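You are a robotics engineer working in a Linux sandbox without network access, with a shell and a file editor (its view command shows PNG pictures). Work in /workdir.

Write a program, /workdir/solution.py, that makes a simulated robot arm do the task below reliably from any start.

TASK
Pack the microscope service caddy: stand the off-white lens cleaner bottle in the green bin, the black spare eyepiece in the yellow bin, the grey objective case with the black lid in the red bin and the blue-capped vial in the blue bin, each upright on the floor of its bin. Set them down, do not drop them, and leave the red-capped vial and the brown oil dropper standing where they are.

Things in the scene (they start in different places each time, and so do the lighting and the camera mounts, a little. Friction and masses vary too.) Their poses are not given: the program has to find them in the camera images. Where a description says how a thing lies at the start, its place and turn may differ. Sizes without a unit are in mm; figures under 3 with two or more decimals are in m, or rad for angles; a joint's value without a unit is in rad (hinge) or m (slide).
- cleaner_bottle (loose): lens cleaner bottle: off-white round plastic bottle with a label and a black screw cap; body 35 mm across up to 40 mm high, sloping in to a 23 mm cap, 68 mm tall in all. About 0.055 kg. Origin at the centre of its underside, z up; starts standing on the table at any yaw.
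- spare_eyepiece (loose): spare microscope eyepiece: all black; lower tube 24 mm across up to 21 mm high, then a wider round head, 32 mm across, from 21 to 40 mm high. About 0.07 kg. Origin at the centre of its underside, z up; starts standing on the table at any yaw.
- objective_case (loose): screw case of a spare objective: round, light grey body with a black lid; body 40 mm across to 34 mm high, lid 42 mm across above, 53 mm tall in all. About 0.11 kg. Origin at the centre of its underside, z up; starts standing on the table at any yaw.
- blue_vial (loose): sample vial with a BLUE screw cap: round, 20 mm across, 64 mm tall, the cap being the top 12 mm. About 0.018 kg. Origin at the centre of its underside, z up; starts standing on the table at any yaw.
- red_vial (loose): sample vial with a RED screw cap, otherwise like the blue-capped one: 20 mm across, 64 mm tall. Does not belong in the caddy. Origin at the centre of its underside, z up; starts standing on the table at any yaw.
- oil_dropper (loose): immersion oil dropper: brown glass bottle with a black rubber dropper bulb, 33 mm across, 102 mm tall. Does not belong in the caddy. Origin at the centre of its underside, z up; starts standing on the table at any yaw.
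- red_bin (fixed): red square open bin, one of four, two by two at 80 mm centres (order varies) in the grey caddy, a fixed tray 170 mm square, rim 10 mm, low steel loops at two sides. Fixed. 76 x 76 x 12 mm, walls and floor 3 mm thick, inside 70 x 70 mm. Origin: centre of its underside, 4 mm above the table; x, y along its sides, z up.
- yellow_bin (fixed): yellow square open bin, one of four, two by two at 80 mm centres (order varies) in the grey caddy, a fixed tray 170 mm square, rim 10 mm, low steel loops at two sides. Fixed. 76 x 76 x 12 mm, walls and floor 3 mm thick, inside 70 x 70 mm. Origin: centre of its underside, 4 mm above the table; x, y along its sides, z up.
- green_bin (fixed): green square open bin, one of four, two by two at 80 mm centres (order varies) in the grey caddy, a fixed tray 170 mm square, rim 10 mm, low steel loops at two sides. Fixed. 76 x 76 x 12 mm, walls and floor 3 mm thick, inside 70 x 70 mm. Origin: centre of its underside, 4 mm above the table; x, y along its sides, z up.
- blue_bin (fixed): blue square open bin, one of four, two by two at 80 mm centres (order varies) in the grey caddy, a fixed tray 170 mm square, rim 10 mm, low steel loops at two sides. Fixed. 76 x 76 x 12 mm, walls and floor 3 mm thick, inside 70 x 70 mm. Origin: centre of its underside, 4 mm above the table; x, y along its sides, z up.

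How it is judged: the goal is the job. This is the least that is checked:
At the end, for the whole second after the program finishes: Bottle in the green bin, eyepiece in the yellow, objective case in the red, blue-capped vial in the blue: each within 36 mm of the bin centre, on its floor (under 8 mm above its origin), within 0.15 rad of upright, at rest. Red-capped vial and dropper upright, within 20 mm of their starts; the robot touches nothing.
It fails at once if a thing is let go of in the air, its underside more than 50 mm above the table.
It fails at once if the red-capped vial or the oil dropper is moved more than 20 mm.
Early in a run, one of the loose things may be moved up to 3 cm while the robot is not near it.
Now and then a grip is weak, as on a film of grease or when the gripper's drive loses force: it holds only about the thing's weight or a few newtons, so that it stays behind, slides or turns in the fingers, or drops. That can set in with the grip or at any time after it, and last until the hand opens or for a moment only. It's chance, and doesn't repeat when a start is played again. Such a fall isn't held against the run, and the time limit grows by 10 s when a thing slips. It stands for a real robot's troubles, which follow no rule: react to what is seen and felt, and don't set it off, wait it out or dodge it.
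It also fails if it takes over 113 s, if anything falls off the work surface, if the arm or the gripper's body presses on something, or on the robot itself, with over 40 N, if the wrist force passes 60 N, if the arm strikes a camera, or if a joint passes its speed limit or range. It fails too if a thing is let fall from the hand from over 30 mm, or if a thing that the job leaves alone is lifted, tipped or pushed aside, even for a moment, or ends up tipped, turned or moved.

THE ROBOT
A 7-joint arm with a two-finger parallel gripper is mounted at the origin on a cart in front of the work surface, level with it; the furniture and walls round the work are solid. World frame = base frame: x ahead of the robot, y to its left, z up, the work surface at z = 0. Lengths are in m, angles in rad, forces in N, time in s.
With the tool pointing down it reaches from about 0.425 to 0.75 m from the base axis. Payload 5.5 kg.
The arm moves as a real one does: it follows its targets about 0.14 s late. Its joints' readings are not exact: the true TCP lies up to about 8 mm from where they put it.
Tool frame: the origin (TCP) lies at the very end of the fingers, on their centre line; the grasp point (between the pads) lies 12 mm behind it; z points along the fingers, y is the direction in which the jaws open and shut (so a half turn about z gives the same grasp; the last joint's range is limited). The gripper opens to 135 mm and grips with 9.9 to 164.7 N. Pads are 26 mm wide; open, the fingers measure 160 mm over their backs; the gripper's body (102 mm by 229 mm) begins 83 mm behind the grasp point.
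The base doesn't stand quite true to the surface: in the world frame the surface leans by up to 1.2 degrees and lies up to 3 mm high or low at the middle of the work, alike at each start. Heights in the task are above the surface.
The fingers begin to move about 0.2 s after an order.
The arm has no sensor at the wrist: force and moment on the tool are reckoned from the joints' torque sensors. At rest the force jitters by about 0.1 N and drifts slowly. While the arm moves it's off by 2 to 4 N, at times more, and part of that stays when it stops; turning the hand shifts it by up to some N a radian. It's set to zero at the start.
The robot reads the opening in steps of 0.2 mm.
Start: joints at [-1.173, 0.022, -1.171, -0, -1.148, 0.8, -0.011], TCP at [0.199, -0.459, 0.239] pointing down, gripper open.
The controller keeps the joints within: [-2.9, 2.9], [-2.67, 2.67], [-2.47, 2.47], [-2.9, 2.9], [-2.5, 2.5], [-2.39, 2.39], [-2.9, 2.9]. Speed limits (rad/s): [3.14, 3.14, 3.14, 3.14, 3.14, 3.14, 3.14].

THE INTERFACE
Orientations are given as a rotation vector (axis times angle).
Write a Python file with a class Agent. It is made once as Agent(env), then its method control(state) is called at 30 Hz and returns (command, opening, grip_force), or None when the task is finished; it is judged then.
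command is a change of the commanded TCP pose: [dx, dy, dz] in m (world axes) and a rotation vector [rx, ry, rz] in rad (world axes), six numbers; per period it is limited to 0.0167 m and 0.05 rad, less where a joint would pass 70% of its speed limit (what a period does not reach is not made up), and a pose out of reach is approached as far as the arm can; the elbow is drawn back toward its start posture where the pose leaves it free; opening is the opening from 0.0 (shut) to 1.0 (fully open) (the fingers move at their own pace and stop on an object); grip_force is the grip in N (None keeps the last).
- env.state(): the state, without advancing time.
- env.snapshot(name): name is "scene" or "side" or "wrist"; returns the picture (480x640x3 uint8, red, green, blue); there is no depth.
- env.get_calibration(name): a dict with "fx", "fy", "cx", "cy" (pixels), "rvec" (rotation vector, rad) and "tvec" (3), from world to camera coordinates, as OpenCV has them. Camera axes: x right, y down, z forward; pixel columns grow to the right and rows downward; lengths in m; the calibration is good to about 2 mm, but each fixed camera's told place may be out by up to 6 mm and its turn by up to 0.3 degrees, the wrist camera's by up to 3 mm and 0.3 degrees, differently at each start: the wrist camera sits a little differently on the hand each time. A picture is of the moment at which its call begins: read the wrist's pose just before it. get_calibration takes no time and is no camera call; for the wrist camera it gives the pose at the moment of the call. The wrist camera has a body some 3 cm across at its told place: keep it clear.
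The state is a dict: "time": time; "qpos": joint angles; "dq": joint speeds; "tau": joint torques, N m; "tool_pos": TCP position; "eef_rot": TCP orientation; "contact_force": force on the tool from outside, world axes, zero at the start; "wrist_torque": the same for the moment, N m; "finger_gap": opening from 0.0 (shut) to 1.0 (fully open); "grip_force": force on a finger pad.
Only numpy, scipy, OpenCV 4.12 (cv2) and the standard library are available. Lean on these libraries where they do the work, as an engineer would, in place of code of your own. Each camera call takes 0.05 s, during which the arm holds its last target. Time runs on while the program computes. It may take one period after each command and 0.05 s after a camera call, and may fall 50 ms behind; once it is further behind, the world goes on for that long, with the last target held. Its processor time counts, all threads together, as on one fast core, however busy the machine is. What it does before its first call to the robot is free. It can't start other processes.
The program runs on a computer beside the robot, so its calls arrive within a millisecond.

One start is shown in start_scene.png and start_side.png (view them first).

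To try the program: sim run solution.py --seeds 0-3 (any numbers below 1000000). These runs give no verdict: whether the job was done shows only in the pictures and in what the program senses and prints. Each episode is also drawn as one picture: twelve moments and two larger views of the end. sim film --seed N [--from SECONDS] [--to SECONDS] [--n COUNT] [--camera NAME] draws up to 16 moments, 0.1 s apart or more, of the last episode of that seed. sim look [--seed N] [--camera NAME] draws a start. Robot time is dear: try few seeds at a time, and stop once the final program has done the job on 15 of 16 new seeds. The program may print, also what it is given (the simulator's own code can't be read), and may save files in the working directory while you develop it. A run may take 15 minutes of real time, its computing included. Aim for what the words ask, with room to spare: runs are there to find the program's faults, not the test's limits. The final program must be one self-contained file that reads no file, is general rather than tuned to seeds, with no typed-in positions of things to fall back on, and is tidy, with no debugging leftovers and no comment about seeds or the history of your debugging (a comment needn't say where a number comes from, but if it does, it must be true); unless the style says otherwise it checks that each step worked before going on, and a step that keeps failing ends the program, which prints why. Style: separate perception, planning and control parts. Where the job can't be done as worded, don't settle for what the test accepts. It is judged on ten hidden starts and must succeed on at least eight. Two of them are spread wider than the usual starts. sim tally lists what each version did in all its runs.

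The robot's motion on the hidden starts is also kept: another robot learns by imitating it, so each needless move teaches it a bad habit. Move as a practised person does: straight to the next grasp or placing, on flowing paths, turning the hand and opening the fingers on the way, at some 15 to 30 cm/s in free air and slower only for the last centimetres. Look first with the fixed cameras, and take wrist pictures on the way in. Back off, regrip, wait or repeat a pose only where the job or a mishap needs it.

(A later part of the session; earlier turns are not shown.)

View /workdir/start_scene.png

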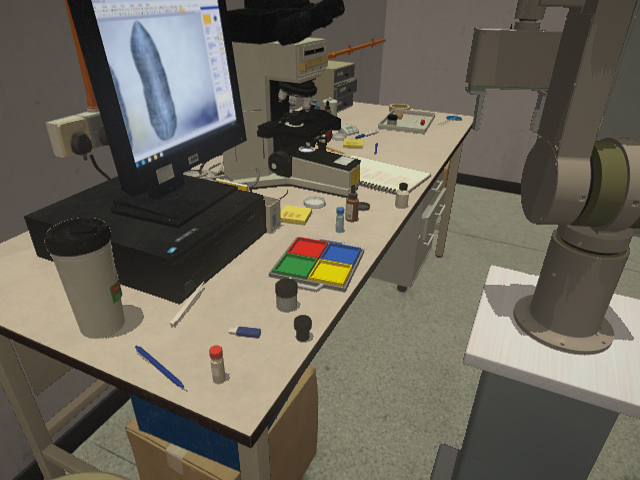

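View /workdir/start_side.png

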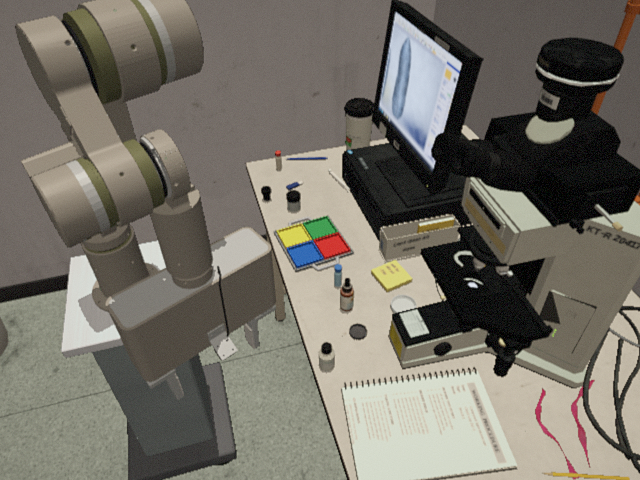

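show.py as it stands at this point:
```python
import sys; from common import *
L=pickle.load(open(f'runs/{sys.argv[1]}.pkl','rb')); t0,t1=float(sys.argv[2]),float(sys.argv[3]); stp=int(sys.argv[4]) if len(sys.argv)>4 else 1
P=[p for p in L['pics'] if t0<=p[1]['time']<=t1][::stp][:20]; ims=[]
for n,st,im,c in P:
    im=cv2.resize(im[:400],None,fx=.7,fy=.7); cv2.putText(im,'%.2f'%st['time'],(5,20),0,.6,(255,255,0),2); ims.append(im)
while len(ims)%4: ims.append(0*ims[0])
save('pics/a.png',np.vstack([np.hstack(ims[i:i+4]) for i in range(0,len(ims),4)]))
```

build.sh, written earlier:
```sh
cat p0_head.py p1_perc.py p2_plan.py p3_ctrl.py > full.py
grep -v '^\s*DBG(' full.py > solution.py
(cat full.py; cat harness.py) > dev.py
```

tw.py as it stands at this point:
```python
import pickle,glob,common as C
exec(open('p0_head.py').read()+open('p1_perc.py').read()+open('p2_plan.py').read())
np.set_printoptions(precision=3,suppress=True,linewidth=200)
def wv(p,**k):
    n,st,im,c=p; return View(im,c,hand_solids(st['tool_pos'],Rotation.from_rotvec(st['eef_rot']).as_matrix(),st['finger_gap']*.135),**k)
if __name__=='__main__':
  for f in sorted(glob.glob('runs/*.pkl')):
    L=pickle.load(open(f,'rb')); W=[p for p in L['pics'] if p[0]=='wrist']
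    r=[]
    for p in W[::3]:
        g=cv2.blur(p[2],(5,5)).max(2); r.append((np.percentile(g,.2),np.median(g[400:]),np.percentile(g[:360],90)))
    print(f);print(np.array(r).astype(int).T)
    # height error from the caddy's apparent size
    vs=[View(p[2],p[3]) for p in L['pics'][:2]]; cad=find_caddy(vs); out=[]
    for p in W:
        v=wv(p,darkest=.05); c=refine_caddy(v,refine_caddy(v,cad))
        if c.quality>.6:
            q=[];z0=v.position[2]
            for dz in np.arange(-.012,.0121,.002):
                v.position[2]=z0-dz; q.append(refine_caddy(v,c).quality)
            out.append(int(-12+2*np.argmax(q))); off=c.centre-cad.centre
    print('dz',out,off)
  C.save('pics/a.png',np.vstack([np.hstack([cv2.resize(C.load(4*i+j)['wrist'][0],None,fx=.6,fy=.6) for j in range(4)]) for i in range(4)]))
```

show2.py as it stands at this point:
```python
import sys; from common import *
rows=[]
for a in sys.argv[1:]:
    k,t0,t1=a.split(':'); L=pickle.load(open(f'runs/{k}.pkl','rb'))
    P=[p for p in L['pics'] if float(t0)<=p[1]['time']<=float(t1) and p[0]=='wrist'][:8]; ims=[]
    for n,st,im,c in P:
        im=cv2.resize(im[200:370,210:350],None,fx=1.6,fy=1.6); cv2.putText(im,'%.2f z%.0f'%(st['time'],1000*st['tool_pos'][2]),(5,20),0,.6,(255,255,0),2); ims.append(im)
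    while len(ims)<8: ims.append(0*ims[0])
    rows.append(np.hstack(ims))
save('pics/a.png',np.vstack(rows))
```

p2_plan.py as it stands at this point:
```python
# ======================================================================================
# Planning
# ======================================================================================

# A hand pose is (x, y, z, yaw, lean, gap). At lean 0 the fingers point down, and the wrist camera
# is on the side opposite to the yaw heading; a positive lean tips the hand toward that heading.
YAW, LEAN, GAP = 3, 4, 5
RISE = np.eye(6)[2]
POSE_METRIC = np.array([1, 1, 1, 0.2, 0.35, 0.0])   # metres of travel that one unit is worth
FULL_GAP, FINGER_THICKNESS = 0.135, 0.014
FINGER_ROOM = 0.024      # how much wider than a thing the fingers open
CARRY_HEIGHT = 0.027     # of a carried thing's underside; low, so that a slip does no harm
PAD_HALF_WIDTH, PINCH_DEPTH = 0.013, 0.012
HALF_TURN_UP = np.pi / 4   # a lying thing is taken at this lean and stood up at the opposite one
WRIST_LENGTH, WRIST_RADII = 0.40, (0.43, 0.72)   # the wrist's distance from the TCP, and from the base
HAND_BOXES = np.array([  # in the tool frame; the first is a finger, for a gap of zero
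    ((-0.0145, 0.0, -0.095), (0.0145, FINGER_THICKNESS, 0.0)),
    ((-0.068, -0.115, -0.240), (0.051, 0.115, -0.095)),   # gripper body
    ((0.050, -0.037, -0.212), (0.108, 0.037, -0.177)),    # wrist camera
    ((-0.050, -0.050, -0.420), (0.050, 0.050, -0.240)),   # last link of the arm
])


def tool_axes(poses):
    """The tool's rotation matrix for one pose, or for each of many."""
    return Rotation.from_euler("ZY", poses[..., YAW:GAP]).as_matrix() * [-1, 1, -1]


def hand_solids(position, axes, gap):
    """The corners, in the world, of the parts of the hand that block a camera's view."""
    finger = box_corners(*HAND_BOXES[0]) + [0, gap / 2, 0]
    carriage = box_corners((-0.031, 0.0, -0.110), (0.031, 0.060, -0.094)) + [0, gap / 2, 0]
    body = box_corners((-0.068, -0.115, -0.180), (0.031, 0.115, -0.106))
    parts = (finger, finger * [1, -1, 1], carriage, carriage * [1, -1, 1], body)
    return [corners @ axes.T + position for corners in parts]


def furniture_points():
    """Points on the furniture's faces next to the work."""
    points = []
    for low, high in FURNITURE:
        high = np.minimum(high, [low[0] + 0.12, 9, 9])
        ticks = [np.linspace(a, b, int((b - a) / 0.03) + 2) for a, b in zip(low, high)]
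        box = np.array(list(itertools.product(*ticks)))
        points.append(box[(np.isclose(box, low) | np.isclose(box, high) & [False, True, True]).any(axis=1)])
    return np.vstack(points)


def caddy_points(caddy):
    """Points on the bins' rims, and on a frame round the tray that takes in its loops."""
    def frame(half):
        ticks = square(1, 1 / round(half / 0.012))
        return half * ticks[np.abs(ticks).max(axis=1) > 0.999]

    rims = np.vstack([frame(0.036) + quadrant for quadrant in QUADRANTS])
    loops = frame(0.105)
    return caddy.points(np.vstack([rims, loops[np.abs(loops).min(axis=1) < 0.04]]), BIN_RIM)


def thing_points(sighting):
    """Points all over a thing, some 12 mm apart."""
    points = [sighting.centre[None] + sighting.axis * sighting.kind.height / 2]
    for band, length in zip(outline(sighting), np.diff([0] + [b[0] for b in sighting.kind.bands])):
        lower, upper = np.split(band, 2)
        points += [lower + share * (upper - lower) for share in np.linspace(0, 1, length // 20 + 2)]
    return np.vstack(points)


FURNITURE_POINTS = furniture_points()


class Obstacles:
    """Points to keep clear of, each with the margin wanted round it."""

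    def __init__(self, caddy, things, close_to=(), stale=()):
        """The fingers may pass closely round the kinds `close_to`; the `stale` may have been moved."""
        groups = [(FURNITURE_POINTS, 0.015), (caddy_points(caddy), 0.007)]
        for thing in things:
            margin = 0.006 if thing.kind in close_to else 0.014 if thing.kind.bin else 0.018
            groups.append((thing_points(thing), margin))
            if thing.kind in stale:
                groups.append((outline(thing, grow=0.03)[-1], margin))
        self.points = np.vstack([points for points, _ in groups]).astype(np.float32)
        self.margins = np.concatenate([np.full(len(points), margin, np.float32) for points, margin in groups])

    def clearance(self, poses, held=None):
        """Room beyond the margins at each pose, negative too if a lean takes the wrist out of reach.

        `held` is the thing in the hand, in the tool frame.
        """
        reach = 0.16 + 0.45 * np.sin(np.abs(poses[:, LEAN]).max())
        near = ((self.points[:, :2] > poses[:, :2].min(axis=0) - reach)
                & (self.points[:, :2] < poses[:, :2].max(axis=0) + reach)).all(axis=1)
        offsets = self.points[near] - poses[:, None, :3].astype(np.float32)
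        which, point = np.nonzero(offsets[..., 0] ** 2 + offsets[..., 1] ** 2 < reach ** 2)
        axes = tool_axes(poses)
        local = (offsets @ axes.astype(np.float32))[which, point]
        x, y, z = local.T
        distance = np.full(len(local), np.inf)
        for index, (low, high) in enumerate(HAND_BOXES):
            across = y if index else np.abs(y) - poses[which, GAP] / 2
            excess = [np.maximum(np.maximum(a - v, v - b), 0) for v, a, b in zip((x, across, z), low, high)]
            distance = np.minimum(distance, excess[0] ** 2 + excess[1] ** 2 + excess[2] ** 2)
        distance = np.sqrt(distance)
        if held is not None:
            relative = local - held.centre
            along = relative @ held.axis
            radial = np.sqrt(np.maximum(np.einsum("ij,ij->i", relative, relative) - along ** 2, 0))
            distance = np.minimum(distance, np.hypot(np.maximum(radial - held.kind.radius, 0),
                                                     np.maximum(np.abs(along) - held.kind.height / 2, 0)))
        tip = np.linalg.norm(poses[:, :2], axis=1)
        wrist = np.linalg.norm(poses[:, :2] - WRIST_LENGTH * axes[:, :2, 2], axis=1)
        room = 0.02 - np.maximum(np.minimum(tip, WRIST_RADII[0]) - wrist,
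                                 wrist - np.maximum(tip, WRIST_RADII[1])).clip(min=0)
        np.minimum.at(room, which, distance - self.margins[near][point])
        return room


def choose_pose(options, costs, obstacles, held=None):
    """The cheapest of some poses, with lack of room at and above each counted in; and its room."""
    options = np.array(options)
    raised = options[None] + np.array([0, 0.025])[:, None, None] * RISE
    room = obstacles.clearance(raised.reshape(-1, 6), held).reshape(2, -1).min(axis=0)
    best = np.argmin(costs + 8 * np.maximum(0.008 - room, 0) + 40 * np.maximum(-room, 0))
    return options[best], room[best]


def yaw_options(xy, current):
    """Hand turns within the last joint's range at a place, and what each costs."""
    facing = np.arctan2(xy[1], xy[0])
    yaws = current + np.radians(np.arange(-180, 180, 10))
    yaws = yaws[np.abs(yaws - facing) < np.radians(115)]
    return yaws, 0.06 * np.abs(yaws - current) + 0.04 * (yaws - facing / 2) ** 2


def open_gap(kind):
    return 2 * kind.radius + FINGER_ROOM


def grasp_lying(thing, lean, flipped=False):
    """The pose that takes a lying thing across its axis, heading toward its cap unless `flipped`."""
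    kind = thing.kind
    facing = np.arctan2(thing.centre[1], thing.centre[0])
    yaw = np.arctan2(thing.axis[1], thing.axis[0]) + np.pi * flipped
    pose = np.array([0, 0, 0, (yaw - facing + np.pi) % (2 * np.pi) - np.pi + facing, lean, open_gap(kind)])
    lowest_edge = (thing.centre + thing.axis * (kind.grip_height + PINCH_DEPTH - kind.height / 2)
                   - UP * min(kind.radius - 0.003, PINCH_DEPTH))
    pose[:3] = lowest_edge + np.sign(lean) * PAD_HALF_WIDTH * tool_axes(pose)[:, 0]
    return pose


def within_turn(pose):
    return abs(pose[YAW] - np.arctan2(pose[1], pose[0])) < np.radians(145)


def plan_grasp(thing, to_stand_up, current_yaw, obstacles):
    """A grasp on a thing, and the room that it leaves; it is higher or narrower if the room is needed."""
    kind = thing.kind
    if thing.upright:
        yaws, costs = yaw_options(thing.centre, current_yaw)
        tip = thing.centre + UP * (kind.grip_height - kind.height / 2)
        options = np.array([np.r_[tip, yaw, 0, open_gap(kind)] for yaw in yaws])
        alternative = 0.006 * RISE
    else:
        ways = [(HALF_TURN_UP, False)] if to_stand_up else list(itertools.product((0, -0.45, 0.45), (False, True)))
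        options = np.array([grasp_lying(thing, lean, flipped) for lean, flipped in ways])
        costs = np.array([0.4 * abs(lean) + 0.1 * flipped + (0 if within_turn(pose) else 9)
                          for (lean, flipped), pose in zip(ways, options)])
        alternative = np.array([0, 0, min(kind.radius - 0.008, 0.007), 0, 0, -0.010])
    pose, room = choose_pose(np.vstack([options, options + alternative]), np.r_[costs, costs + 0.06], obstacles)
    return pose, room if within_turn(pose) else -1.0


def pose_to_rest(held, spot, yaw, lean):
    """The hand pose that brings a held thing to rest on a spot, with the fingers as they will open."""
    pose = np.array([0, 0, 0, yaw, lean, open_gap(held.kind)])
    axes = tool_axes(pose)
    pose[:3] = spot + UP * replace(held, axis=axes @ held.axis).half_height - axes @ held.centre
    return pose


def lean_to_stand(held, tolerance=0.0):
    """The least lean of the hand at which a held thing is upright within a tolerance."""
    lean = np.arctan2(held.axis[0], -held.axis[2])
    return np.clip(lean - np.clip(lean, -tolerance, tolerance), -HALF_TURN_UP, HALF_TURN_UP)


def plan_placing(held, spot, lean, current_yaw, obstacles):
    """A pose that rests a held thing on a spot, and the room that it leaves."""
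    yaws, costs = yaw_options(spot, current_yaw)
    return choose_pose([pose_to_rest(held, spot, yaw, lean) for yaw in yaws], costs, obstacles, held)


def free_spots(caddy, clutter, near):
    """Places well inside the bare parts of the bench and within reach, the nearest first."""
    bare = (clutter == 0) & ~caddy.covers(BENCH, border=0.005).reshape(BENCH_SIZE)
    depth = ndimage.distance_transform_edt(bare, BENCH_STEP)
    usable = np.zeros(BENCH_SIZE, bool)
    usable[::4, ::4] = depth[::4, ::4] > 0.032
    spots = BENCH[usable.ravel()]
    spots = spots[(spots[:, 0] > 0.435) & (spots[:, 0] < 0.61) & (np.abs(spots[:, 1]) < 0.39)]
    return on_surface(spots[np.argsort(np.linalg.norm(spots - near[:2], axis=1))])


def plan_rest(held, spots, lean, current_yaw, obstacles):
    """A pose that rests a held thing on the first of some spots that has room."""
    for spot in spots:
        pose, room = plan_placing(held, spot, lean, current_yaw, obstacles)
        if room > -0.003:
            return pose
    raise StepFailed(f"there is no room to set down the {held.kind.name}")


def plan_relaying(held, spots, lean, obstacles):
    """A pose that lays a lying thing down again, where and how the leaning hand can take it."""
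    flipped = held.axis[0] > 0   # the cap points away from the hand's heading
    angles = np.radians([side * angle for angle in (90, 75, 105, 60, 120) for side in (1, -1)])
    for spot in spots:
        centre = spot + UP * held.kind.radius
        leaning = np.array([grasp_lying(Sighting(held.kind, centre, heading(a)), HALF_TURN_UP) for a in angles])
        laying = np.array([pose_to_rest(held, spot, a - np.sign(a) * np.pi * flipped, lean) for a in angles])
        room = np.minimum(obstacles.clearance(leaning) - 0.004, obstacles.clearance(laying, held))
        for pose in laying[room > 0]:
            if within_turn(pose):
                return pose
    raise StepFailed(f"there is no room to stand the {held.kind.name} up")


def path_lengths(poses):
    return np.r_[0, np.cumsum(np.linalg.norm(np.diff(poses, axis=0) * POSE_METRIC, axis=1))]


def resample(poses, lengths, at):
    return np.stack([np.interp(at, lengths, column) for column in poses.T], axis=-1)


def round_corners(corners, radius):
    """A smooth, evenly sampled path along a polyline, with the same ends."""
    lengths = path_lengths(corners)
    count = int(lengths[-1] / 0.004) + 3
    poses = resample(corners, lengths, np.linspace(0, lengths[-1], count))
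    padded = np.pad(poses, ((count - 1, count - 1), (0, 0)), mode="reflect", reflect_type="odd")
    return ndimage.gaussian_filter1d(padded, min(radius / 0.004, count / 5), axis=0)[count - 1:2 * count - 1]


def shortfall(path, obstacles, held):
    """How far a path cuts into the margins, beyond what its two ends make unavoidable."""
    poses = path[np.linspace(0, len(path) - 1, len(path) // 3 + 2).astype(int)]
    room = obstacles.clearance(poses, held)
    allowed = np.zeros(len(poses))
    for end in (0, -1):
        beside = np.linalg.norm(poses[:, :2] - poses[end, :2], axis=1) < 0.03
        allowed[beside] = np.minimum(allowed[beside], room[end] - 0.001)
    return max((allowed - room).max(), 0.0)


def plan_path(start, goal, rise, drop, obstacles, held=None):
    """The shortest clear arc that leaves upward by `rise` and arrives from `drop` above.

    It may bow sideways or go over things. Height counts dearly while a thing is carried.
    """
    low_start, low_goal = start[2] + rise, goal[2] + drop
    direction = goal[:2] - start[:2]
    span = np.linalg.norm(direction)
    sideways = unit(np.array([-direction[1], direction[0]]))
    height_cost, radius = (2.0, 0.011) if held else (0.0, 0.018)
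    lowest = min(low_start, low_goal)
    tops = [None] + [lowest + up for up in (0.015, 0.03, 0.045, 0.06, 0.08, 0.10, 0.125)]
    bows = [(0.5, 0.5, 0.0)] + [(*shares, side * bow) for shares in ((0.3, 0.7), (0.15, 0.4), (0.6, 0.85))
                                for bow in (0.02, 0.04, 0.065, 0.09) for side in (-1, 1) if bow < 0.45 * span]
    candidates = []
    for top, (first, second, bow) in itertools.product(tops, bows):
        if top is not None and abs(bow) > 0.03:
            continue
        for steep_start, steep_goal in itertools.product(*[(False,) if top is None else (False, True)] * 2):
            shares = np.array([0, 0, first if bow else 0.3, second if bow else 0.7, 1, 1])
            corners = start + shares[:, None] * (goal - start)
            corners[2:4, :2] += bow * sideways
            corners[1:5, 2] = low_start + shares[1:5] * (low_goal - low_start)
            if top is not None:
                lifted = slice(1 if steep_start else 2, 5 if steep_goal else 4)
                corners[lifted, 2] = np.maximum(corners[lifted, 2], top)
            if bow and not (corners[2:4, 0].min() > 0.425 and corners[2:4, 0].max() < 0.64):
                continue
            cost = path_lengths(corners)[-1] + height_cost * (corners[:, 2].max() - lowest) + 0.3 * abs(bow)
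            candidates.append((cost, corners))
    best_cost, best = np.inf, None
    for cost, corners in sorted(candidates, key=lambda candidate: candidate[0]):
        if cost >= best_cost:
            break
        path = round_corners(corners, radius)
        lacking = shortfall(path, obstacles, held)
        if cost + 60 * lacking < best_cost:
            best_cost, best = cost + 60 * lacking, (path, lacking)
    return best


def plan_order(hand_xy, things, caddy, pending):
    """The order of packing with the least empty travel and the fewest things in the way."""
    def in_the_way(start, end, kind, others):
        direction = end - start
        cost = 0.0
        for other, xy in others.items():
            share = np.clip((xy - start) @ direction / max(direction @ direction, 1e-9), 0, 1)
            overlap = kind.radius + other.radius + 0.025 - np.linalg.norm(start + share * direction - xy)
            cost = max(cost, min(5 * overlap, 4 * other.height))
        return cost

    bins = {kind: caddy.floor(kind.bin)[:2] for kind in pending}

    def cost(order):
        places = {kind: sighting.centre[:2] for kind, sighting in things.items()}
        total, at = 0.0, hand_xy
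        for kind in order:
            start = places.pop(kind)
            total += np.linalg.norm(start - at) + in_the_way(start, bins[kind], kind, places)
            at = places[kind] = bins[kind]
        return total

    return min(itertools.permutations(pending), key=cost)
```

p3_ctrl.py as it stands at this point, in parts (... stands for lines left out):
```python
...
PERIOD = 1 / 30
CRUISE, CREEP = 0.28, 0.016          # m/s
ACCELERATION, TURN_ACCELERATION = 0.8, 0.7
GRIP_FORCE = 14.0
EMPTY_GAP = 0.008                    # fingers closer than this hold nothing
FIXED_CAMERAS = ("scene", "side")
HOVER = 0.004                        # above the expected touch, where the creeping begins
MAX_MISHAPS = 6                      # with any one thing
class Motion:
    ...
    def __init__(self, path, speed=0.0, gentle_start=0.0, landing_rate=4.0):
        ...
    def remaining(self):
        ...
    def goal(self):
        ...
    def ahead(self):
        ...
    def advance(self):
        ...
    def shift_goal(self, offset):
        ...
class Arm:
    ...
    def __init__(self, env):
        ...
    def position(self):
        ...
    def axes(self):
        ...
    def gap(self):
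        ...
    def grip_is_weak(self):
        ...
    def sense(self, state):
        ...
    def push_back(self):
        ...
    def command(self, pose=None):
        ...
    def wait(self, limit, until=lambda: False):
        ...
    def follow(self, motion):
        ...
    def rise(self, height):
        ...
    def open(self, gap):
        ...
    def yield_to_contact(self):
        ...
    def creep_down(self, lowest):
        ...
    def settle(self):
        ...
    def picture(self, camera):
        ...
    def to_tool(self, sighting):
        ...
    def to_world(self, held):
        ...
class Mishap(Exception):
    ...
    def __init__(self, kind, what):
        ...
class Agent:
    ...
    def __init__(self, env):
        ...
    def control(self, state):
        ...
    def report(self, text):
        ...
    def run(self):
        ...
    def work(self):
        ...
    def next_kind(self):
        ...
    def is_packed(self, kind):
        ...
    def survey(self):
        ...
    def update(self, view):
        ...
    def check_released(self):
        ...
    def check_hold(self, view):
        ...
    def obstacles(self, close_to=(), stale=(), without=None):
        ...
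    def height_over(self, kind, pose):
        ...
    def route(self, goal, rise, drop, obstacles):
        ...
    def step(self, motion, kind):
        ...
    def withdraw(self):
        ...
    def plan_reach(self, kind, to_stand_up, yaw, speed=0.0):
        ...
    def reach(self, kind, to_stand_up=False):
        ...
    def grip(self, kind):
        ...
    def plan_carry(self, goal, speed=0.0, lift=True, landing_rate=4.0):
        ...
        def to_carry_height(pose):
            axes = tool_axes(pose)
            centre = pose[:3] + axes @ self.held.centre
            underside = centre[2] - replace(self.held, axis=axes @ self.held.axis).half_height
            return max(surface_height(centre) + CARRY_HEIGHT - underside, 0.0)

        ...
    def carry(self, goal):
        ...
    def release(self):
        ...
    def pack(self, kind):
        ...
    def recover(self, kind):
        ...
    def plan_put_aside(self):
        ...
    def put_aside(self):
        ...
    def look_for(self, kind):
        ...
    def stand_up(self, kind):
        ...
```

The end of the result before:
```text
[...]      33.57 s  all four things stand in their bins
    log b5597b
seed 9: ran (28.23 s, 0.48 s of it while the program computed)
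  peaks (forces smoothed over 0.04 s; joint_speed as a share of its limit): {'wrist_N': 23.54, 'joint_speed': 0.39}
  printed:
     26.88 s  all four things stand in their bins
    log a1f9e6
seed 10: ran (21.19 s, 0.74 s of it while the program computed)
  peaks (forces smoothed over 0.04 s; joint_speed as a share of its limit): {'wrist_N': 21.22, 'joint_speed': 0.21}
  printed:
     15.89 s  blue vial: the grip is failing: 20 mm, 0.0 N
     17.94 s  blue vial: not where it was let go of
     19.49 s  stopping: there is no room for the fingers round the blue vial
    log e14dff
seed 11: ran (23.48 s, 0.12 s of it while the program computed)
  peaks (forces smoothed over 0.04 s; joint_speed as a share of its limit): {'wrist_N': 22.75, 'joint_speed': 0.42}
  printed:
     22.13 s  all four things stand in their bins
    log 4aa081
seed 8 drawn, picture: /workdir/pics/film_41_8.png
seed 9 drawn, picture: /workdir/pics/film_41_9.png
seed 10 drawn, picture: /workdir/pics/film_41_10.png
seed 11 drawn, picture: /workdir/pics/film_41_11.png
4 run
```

```bash
cd /workdir; awk '$1>14.5' runs/e14dff.txt | cut -c1-170; python3 show.py e14dff 15.5 22
cat > topple.py <<'E'

# development only: lay one thing down before the job to exercise the recovery
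_B=Agent
class Agent(_B):
    def __init__(s,env):
        super().__init__(env); s.first=True
    def pack(s,kind):
        if s.first and kind.name in NAMES:
            s.first=False; arm=s.arm
            yield from s.reach(kind); yield from s.grip(kind)
            goal=plan_rest(s.held,free_spots(s.caddy,s.clutter,arm.position),0.78,arm.pose[YAW],s.obstacles())
            yield from s.carry(goal); yield from s.release(); yield from arm.wait(.6)
            s.unchecked=None; s.astride=None; arm.pose[GAP]=.09
            raise Mishap(kind,'TOPPLED')
        yield from super().pack(kind)
E
(cat dev.py; echo "NAMES=('blue vial',)"; cat topple.py) > devtop.py; sim run devtop.py --seeds 11-12 | tee out.txt
```

View /workdir/pics/a.png

```text
 14.94 grip gap 0.0193 f 14.0 [ 0.0002 -0.      0.0008]
 14.94 held [-0.0002 -0.0045 -0.0052] [-0.  0. -1.] 0.76
 14.94 route [ 0.551 -0.01   0.042 -0.115  0.     0.019] top 0.058 len 0.310 lack 0.0000
 15.43 hold 0.0015 0.00 q0.71/0.76
 15.43 seen {'oil dr': (([0.4469, 0.2822]), (0.63)), 'spare ': (([0.5637, 0.0583]), (0.45))} 
 15.68 THROW
 15.81 hold 0.0015 0.00 q0.71/0.76
 15.81 seen {'object': (([0.4826, 0.0741]), (0.81)), 'spare ': (([0.5627, 0.0593]), (0.88))} 
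 15.81 caddy [0.001 0.002] -0.01 0.39
 15.89 REPORT blue vial: the grip is failing: 20 mm, 0.0 N
 15.89 hold 0.0015 0.00 q0.73/0.76
 15.89 route [ 0.598  0.153  0.034 -0.115  0.     0.02 ] top 0.057 len 0.033 lack 0.0000
 17.44 touch -0.0003 cmd -0.0029 [ 0.2 -0.3 -0.3]
 17.94 released blue vial -0.39 [-0.0115 -0.013   0.    ]
 17.94 REPORT blue vial: not where it was let go of
 17.94 route [ 0.6    0.142  0.14  -0.115  0.     0.044] top 0.140 len 0.119 lack 0.0000
 19.49 found [0.6368 0.11   0.0134] [ 1.  -0.1  0. ] 0.67
 19.49 grasp room -0.015
 19.49 REPORT stopping: there is no room for the fingers round the blue vial
seed 11: ran (22.51 s, 0.36 s of it while the program computed)
  peaks (forces smoothed over 0.04 s; joint_speed as a share of its limit): {'wrist_N': 18.52, 'joint_speed': 0.44}
  printed:
      3.22 s  objective case: it has slipped in the fingers
     20.92 s  stopping: there is no clear way for the hand
    log 4aa081
seed 12: ran (20.49 s, 0.46 s of it while the program computed)
  peaks (forces smoothed over 0.04 s; joint_speed as a share of its limit): {'wrist_N': 22.94, 'joint_speed': 0.27}
  printed:
     18.90 s  stopping: there is no clear way for the hand
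    log b99972
seed 11 drawn, picture: /workdir/pics/film_43_11.png
seed 12 drawn, picture: /workdir/pics/film_43_12.png
2 run
```

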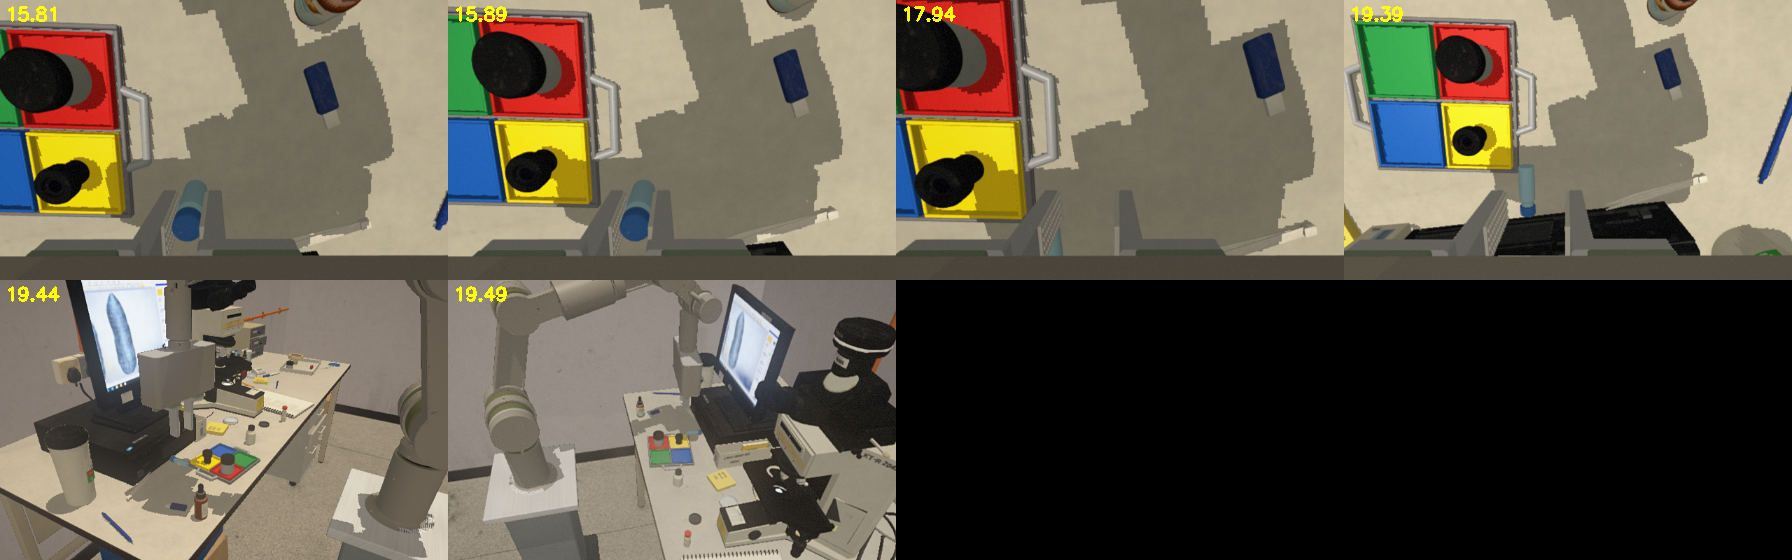

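```bash
cd /workdir; tail -n 3 runs/4aa081.txt runs/b99972.txt | cut -c1-200; awk '$1>2.5 && $1<5.5' runs/4aa081.txt | cut -c1-150; cat > tp.py <<'E'
exec(open('tw.py').read().split('if __name__')[0]); KN={k.name:k for k in KINDS}
def world(k):
    L=pickle.load(open(f'runs/{k}.pkl','rb')); P=L['pics']
    vs=[View(p[2],p[3]) for p in P[:2]]; cad=find_caddy(vs); [align(v,cad) for v in vs]; find_standing(vs,KINDS); cl=find_clutter(vs,cad)
    return L,cad,cl,{KN[k]:Sighting(KN[k],*v) for k,v in L['known'][-1].items()}
if __name__=='__main__':
    L,cad,cl,th=world('e14dff'); k=KINDS[3]; t=Sighting(k,np.array([.6368,.11,.0134]),heading(-.1))
    ob=Obstacles(cad,[s for s in th.values() if s.kind is not k])
    for lean in (0,-.3,-.45,-.6,.45):
        p=grasp_lying(t,lean); print(p,ob.clearance(np.array([p,p+.025*RISE])))
    for n in ('4aa081','b99972'):
        L,cad,cl,th=world(n); start=L['log'][-1][1]; held=Sighting(k,np.array([0,0,-.005]),-UP); ob=Obstacles(cad,[s for s in th.values() if s.kind is not k])
        g=plan_rest(held,free_spots(cad,cl,start),.78,start[3],ob); g[5]=start[5]; p,l=plan_path(start,g,.027,.023,ob,held); print(start,g,l); print(np.c_[p[::8],ob.clearance(p[::8],held)])
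E
python3 tp.py
```

```text
==> runs/4aa081.txt <==
 20.92 held [-0.0012 -0.0001 -0.0051] [-0. -0. -1.] 0.97
 20.92 route [ 0.504 -0.376  0.037 -2.022  0.78   0.019] top 0.060 len 0.598 lack 0.0684
 20.92 REPORT stopping: there is no clear way for the hand

==> runs/b99972.txt <==
 18.90 held [-0.0001 -0.0043 -0.0053] [-0.  0. -1.] 0.78
 18.90 route [0.45  0.304 0.032 1.631 0.78  0.019] top 0.056 len 0.628 lack 0.0134
 18.90 REPORT stopping: there is no clear way for the hand
  2.73 grip gap 0.0418 f 14.0 [ 0.0004 -0.0001  0.0007]
  2.73 held [-0.0001 -0.0003 -0.0038] [-0.  0. -1.] 0.85
  2.73 route [ 0.498  0.058  0.037 -0.638  0.     0.042] top 0.083 len 0.366 lack 0.0000
  3.22 hold 0.0060 0.00 q0.86/0.85
  3.22 REPORT objective case: it has slipped in the fingers
  3.27 hold -0.0000 0.00 q0.86/0.86
  3.27 route [ 0.441 -0.253  0.038 -0.975  0.     0.042] top 0.058 len 0.023 lack 0.0000
  4.72 touch -0.0001 cmd -0.0029 [ 0.6 -0.   0.1]
  5.22 released objective case 0.8 [-0.0005  0.0005  0.    ]
  5.22 grasp room 0.02
  5.22 route [ 0.44  -0.253  0.028 -0.975  0.     0.066] top 0.028 len 0.002 lack 0.0000
[ 0.643  0.109  0.006 -0.1    0.     0.044] [-0.015 -0.008]
[ 0.655  0.108  0.01  -0.1   -0.3    0.044] [-0.012 -0.012]
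[ 0.654  0.108  0.012 -0.1   -0.45   0.044] [-0.012 -0.012]
[ 0.653  0.108  0.014 -0.1   -0.6    0.044] [-0.012 -0.011]
[ 0.631  0.111  0.012 -0.1    0.45   0.044] [-0.07 -0.07]
[ 0.499 -0.4    0.032  0.421  0.     0.019] [ 0.504 -0.377  0.033 -2.022  0.78   0.019] 0.06855382046690041
[[ 0.499 -0.4    0.032  0.421  0.     0.019  0.017]
 [ 0.499 -0.4    0.057  0.39   0.01   0.019  0.02 ]
 [ 0.499 -0.399  0.059  0.263  0.051  0.019  0.02 ]
 [ 0.499 -0.398  0.059  0.124  0.095  0.019  0.014]
 [ 0.5   -0.396  0.059 -0.014  0.139  0.019  0.002]
 [ 0.5   -0.395  0.058 -0.152  0.183  0.019 -0.015]
 [ 0.5   -0.394  0.058 -0.29   0.227  0.019 -0.015]
 [ 0.5   -0.392  0.058 -0.429  0.271  0.019 -0.015]
 [ 0.501 -0.391  0.058 -0.567  0.315  0.019 -0.019]
 [ 0.501 -0.39   0.058 -0.705  0.36   0.019 -0.035]
 [ 0.501 -0.388  0.057 -0.843  0.404  0.019 -0.049]
 [ 0.501 -0.387  0.057 -0.982  0.448  0.019 -0.059]
 [ 0.502 -0.386  0.057 -1.12   0.492  0.019 -0.066]
 [ 0.502 -0.384  0.057 -1.258  0.536  0.019 -0.069]
 [ 0.502 -0.383  0.056 -1.397  0.58   0.019 -0.067]
 [ 0.503 -0.382  0.056 -1.535  0.624  0.019 -0.06 ]
 [ 0.503 -0.38   0.056 -1.673  0.669  0.019 -0.048]
 [ 0.503 -0.379  0.056 -1.811  0.713  0.019 -0.031]
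 [ 0.503 -0.378  0.055 -1.948  0.756  0.019 -0.01 ]
 [ 0.504 -0.377  0.04  -2.02   0.779  0.019  0.003]]
[ 0.447  0.293  0.028 -0.987  0.     0.019] [0.454 0.304 0.028 1.631 0.78  0.019] 0.016273178301847647
[[ 0.447  0.293  0.028 -0.987  0.     0.019  0.001]
 [ 0.448  0.293  0.053 -0.956  0.009  0.019  0.001]
 [ 0.448  0.293  0.055 -0.827  0.048  0.019 -0.   ]
 [ 0.448  0.294  0.055 -0.686  0.09   0.019 -0.001]
 [ 0.449  0.295  0.055 -0.546  0.131  0.019 -0.001]
 [ 0.449  0.295  0.054 -0.406  0.173  0.019  0.   ]
 [ 0.449  0.296  0.054 -0.266  0.215  0.019  0.003]
 [ 0.45   0.297  0.054 -0.126  0.257  0.019  0.005]
 [ 0.45   0.297  0.054  0.015  0.299  0.019  0.006]
 [ 0.45   0.298  0.054  0.155  0.34   0.019  0.005]
 [ 0.451  0.298  0.053  0.295  0.382  0.019  0.004]
 [ 0.451  0.299  0.053  0.435  0.424  0.019  0.004]
 [ 0.452  0.3    0.053  0.576  0.466  0.019  0.006]
 [ 0.452  0.3    0.053  0.716  0.507  0.019  0.004]
 [ 0.452  0.301  0.053  0.856  0.549  0.019 -0.007]
 [ 0.453  0.302  0.052  0.996  0.591  0.019 -0.014]
 [ 0.453  0.302  0.052  1.137  0.633  0.019 -0.017]
 [ 0.453  0.303  0.052  1.277  0.675  0.019 -0.015]
 [ 0.454  0.304  0.052  1.417  0.716  0.019 -0.009]
 [ 0.454  0.304  0.051  1.556  0.758  0.019  0.002]
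 [ 0.454  0.304  0.036  1.629  0.779  0.019  0.009]]
```

```bash
cd /workdir; python3 - <<'E'
s=open('p2_plan.py').read()
s=s.replace("def grasp_lying(thing, lean, flipped=False):","def grasp_lying(thing, lean, flipped=False, shift=0.0):").replace("PINCH_DEPTH - kind.height / 2)","PINCH_DEPTH + shift - kind.height / 2)")
s=s.replace('''        ways = [(HALF_TURN_UP, False)] if to_stand_up else list(itertools.product((0, -0.45, 0.45), (False, True)))
        options = np.array([grasp_lying(thing, lean, flipped) for lean, flipped in ways])
        costs = np.array([0.4 * abs(lean) + 0.1 * flipped + (0 if within_turn(pose) else 9)
                          for (lean, flipped), pose in zip(ways, options)])''','''        ways = ([(HALF_TURN_UP, False, 0.0)] if to_stand_up
                else list(itertools.product((0, -0.4, 0.4), (False, True), (0.0, -0.012))))
        options = np.array([grasp_lying(thing, *way) for way in ways])
        costs = np.array([0.4 * abs(lean) + 0.1 * flipped - 5 * shift + (0 if within_turn(pose) else 9)
                          for (lean, flipped, shift), pose in zip(ways, options)])''')
i=s.index('def plan_path'); j=s.index('def plan_order')
s=s[:i]+'''def arcs(start, goal, rise, drop):
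    """Yield polylines that leave upward by `rise` and arrive from `drop` above, with their bows.

    They run straight, bow sideways or go over things; a leaning hand may straighten for its turn.
    """
    low_start, low_goal = start[2] + rise, goal[2] + drop
    direction = goal[:2] - start[:2]
    sideways = unit(np.array([-direction[1], direction[0]]))
    bows = [(0.3, 0.7, 0.0)] + [(*shares, side * bow) for shares in ((0.3, 0.7), (0.15, 0.4), (0.6, 0.85))
                                for bow in (0.02, 0.04, 0.065, 0.09) for side in (-1, 1)
                                if bow < 0.45 * np.linalg.norm(direction)]
    humps = [(slice(first, last), min(low_start, low_goal) + up) for first in (1, 2) for last in (4, 5)
             for up in (0.015, 0.03, 0.045, 0.06, 0.08, 0.10, 0.125)]
    for first, second, bow in bows:
        shares = np.array([0, 0, first, second, 1, 1])
        low = start + shares[:, None] * (goal - start)
        low[2:4, :2] += bow * sideways
        low[1:5, 2] = low_start + shares[1:5] * (low_goal - low_start)
        if bow and not (low[2:4, 0].min() > 0.425 and low[2:4, 0].max() < 0.64):
            continue
        variants = [low]
        if max(abs(start[LEAN]), abs(goal[LEAN])) > 0.1:
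            variants.append(low.copy())
            variants[1][2:4, YAW:GAP] = (start[YAW], 0), (goal[YAW], 0)
        for corners in variants:
            yield corners, bow
            for part, top in humps if abs(bow) < 0.03 else ():
                humped = corners.copy()
                humped[part, 2] = np.maximum(humped[part, 2], top)
                yield humped, bow


def plan_path(start, goal, rise, drop, obstacles, held=None):
    """The shortest clear arc, and how far it cuts into the margins. A carried thing is kept low."""
    height_cost, radius = (2.0, 0.011) if held else (0.0, 0.018)
    candidates = [(path_lengths(corners)[-1] + height_cost * corners[:, 2].max() + 0.3 * abs(bow), corners)
                  for corners, bow in arcs(start, goal, rise, drop)]
    best_cost, best = np.inf, None
    for cost, corners in sorted(candidates, key=lambda candidate: candidate[0]):
        if cost >= best_cost:
            break
        path = round_corners(corners, radius)
        lacking = shortfall(path, obstacles, held)
        if cost + 60 * lacking < best_cost:
            best_cost, best = cost + 60 * lacking, (path, lacking)
    return best


'''+s[j:]
open('p2_plan.py','w').write(s)
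s=open('p3_ctrl.py').read()
s=s.replace('''            underside = centre[2] - replace(self.held, axis=axes @ self.held.axis).half_height
            return max(surface_height(centre) + CARRY_HEIGHT - underside, 0.0)''','''            below = replace(self.held, axis=axes @ self.held.axis).half_height
            if abs(goal[LEAN] - arm.pose[LEAN]) > 0.3:   # it will swing round
                below = self.held.kind.height / 2
            return max(surface_height(centre) + CARRY_HEIGHT + below - centre[2], 0.0)''')
open('p3_ctrl.py','w').write(s)
E
sh build.sh; python3 tp.py | grep -v '^ \['; (cat dev.py; echo "NAMES=('blue vial',)"; cat topple.py) > devtop.py; sim run devtop.py --seeds 11-12 | tee out.txt
```

```text
[ 0.643  0.109  0.006 -0.1    0.     0.044] [-0.015 -0.008]
[ 0.655  0.108  0.01  -0.1   -0.3    0.044] [-0.012 -0.012]
[ 0.654  0.108  0.012 -0.1   -0.45   0.044] [-0.012 -0.012]
[ 0.653  0.108  0.014 -0.1   -0.6    0.044] [-0.012 -0.011]
[ 0.631  0.111  0.012 -0.1    0.45   0.044] [-0.07 -0.07]
[ 0.499 -0.4    0.032  0.421  0.     0.019] [ 0.504 -0.377  0.033 -2.022  0.78   0.019] 0.0
[[ 0.499 -0.4    0.032  0.421  0.     0.019  0.017]
[ 0.447  0.293  0.028 -0.987  0.     0.019] [0.454 0.304 0.028 1.631 0.78  0.019] 0.0
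[[ 0.447  0.293  0.028 -0.987  0.     0.019  0.001]
seed 11: stopped at 65.41 s: the program stopped with an error, or used up its computing time (65.41 s, 12.26 s of it while the program computed)
  peaks (forces smoothed over 0.04 s; joint_speed as a share of its limit): {'wrist_N': 22.88, 'joint_speed': 0.44}
  printed:
    Traceback (most recent call last):
      File "/workdir/devtop.py", line 1448, in control
        k=hashlib.md5(_L['pics'][0][2].tobytes()).hexdigest()[:6]; pickle.dump(_L,open(f'runs/{k}.pkl','wb')); print('log',k)
                                                                   ~~~~~~~~~~~^^^^^^^^^^^^^^^^^^^^^^^^^^^^^^^
    OSError: [Errno 27] File too large
     24.67 s  blue vial: TOPPLED
     31.07 s  blue vial: not seen on the way in
     37.89 s  blue vial: not seen on the way in
     44.58 s  blue vial: not seen on the way in
     51.70 s  blue vial: not seen on the way in
     58.56 s  blue vial: not seen on the way in
     65.36 s  blue vial: not seen on the way in
     65.36 s  stopping: too many mishaps with the blue vial
seed 12: ran (45.86 s, 0.88 s of it while the program computed)
  peaks (forces smoothed over 0.04 s; joint_speed as a share of its limit): {'wrist_N': 23.07, 'joint_speed': 0.44}
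  printed:
     25.61 s  blue vial: TOPPLED
     44.45 s  all four things stand in their bins
    log b99972
seed 11 drawn, picture: /workdir/pics/film_45_11.png
seed 12 drawn, picture: /workdir/pics/film_45_12.png
2 run
```

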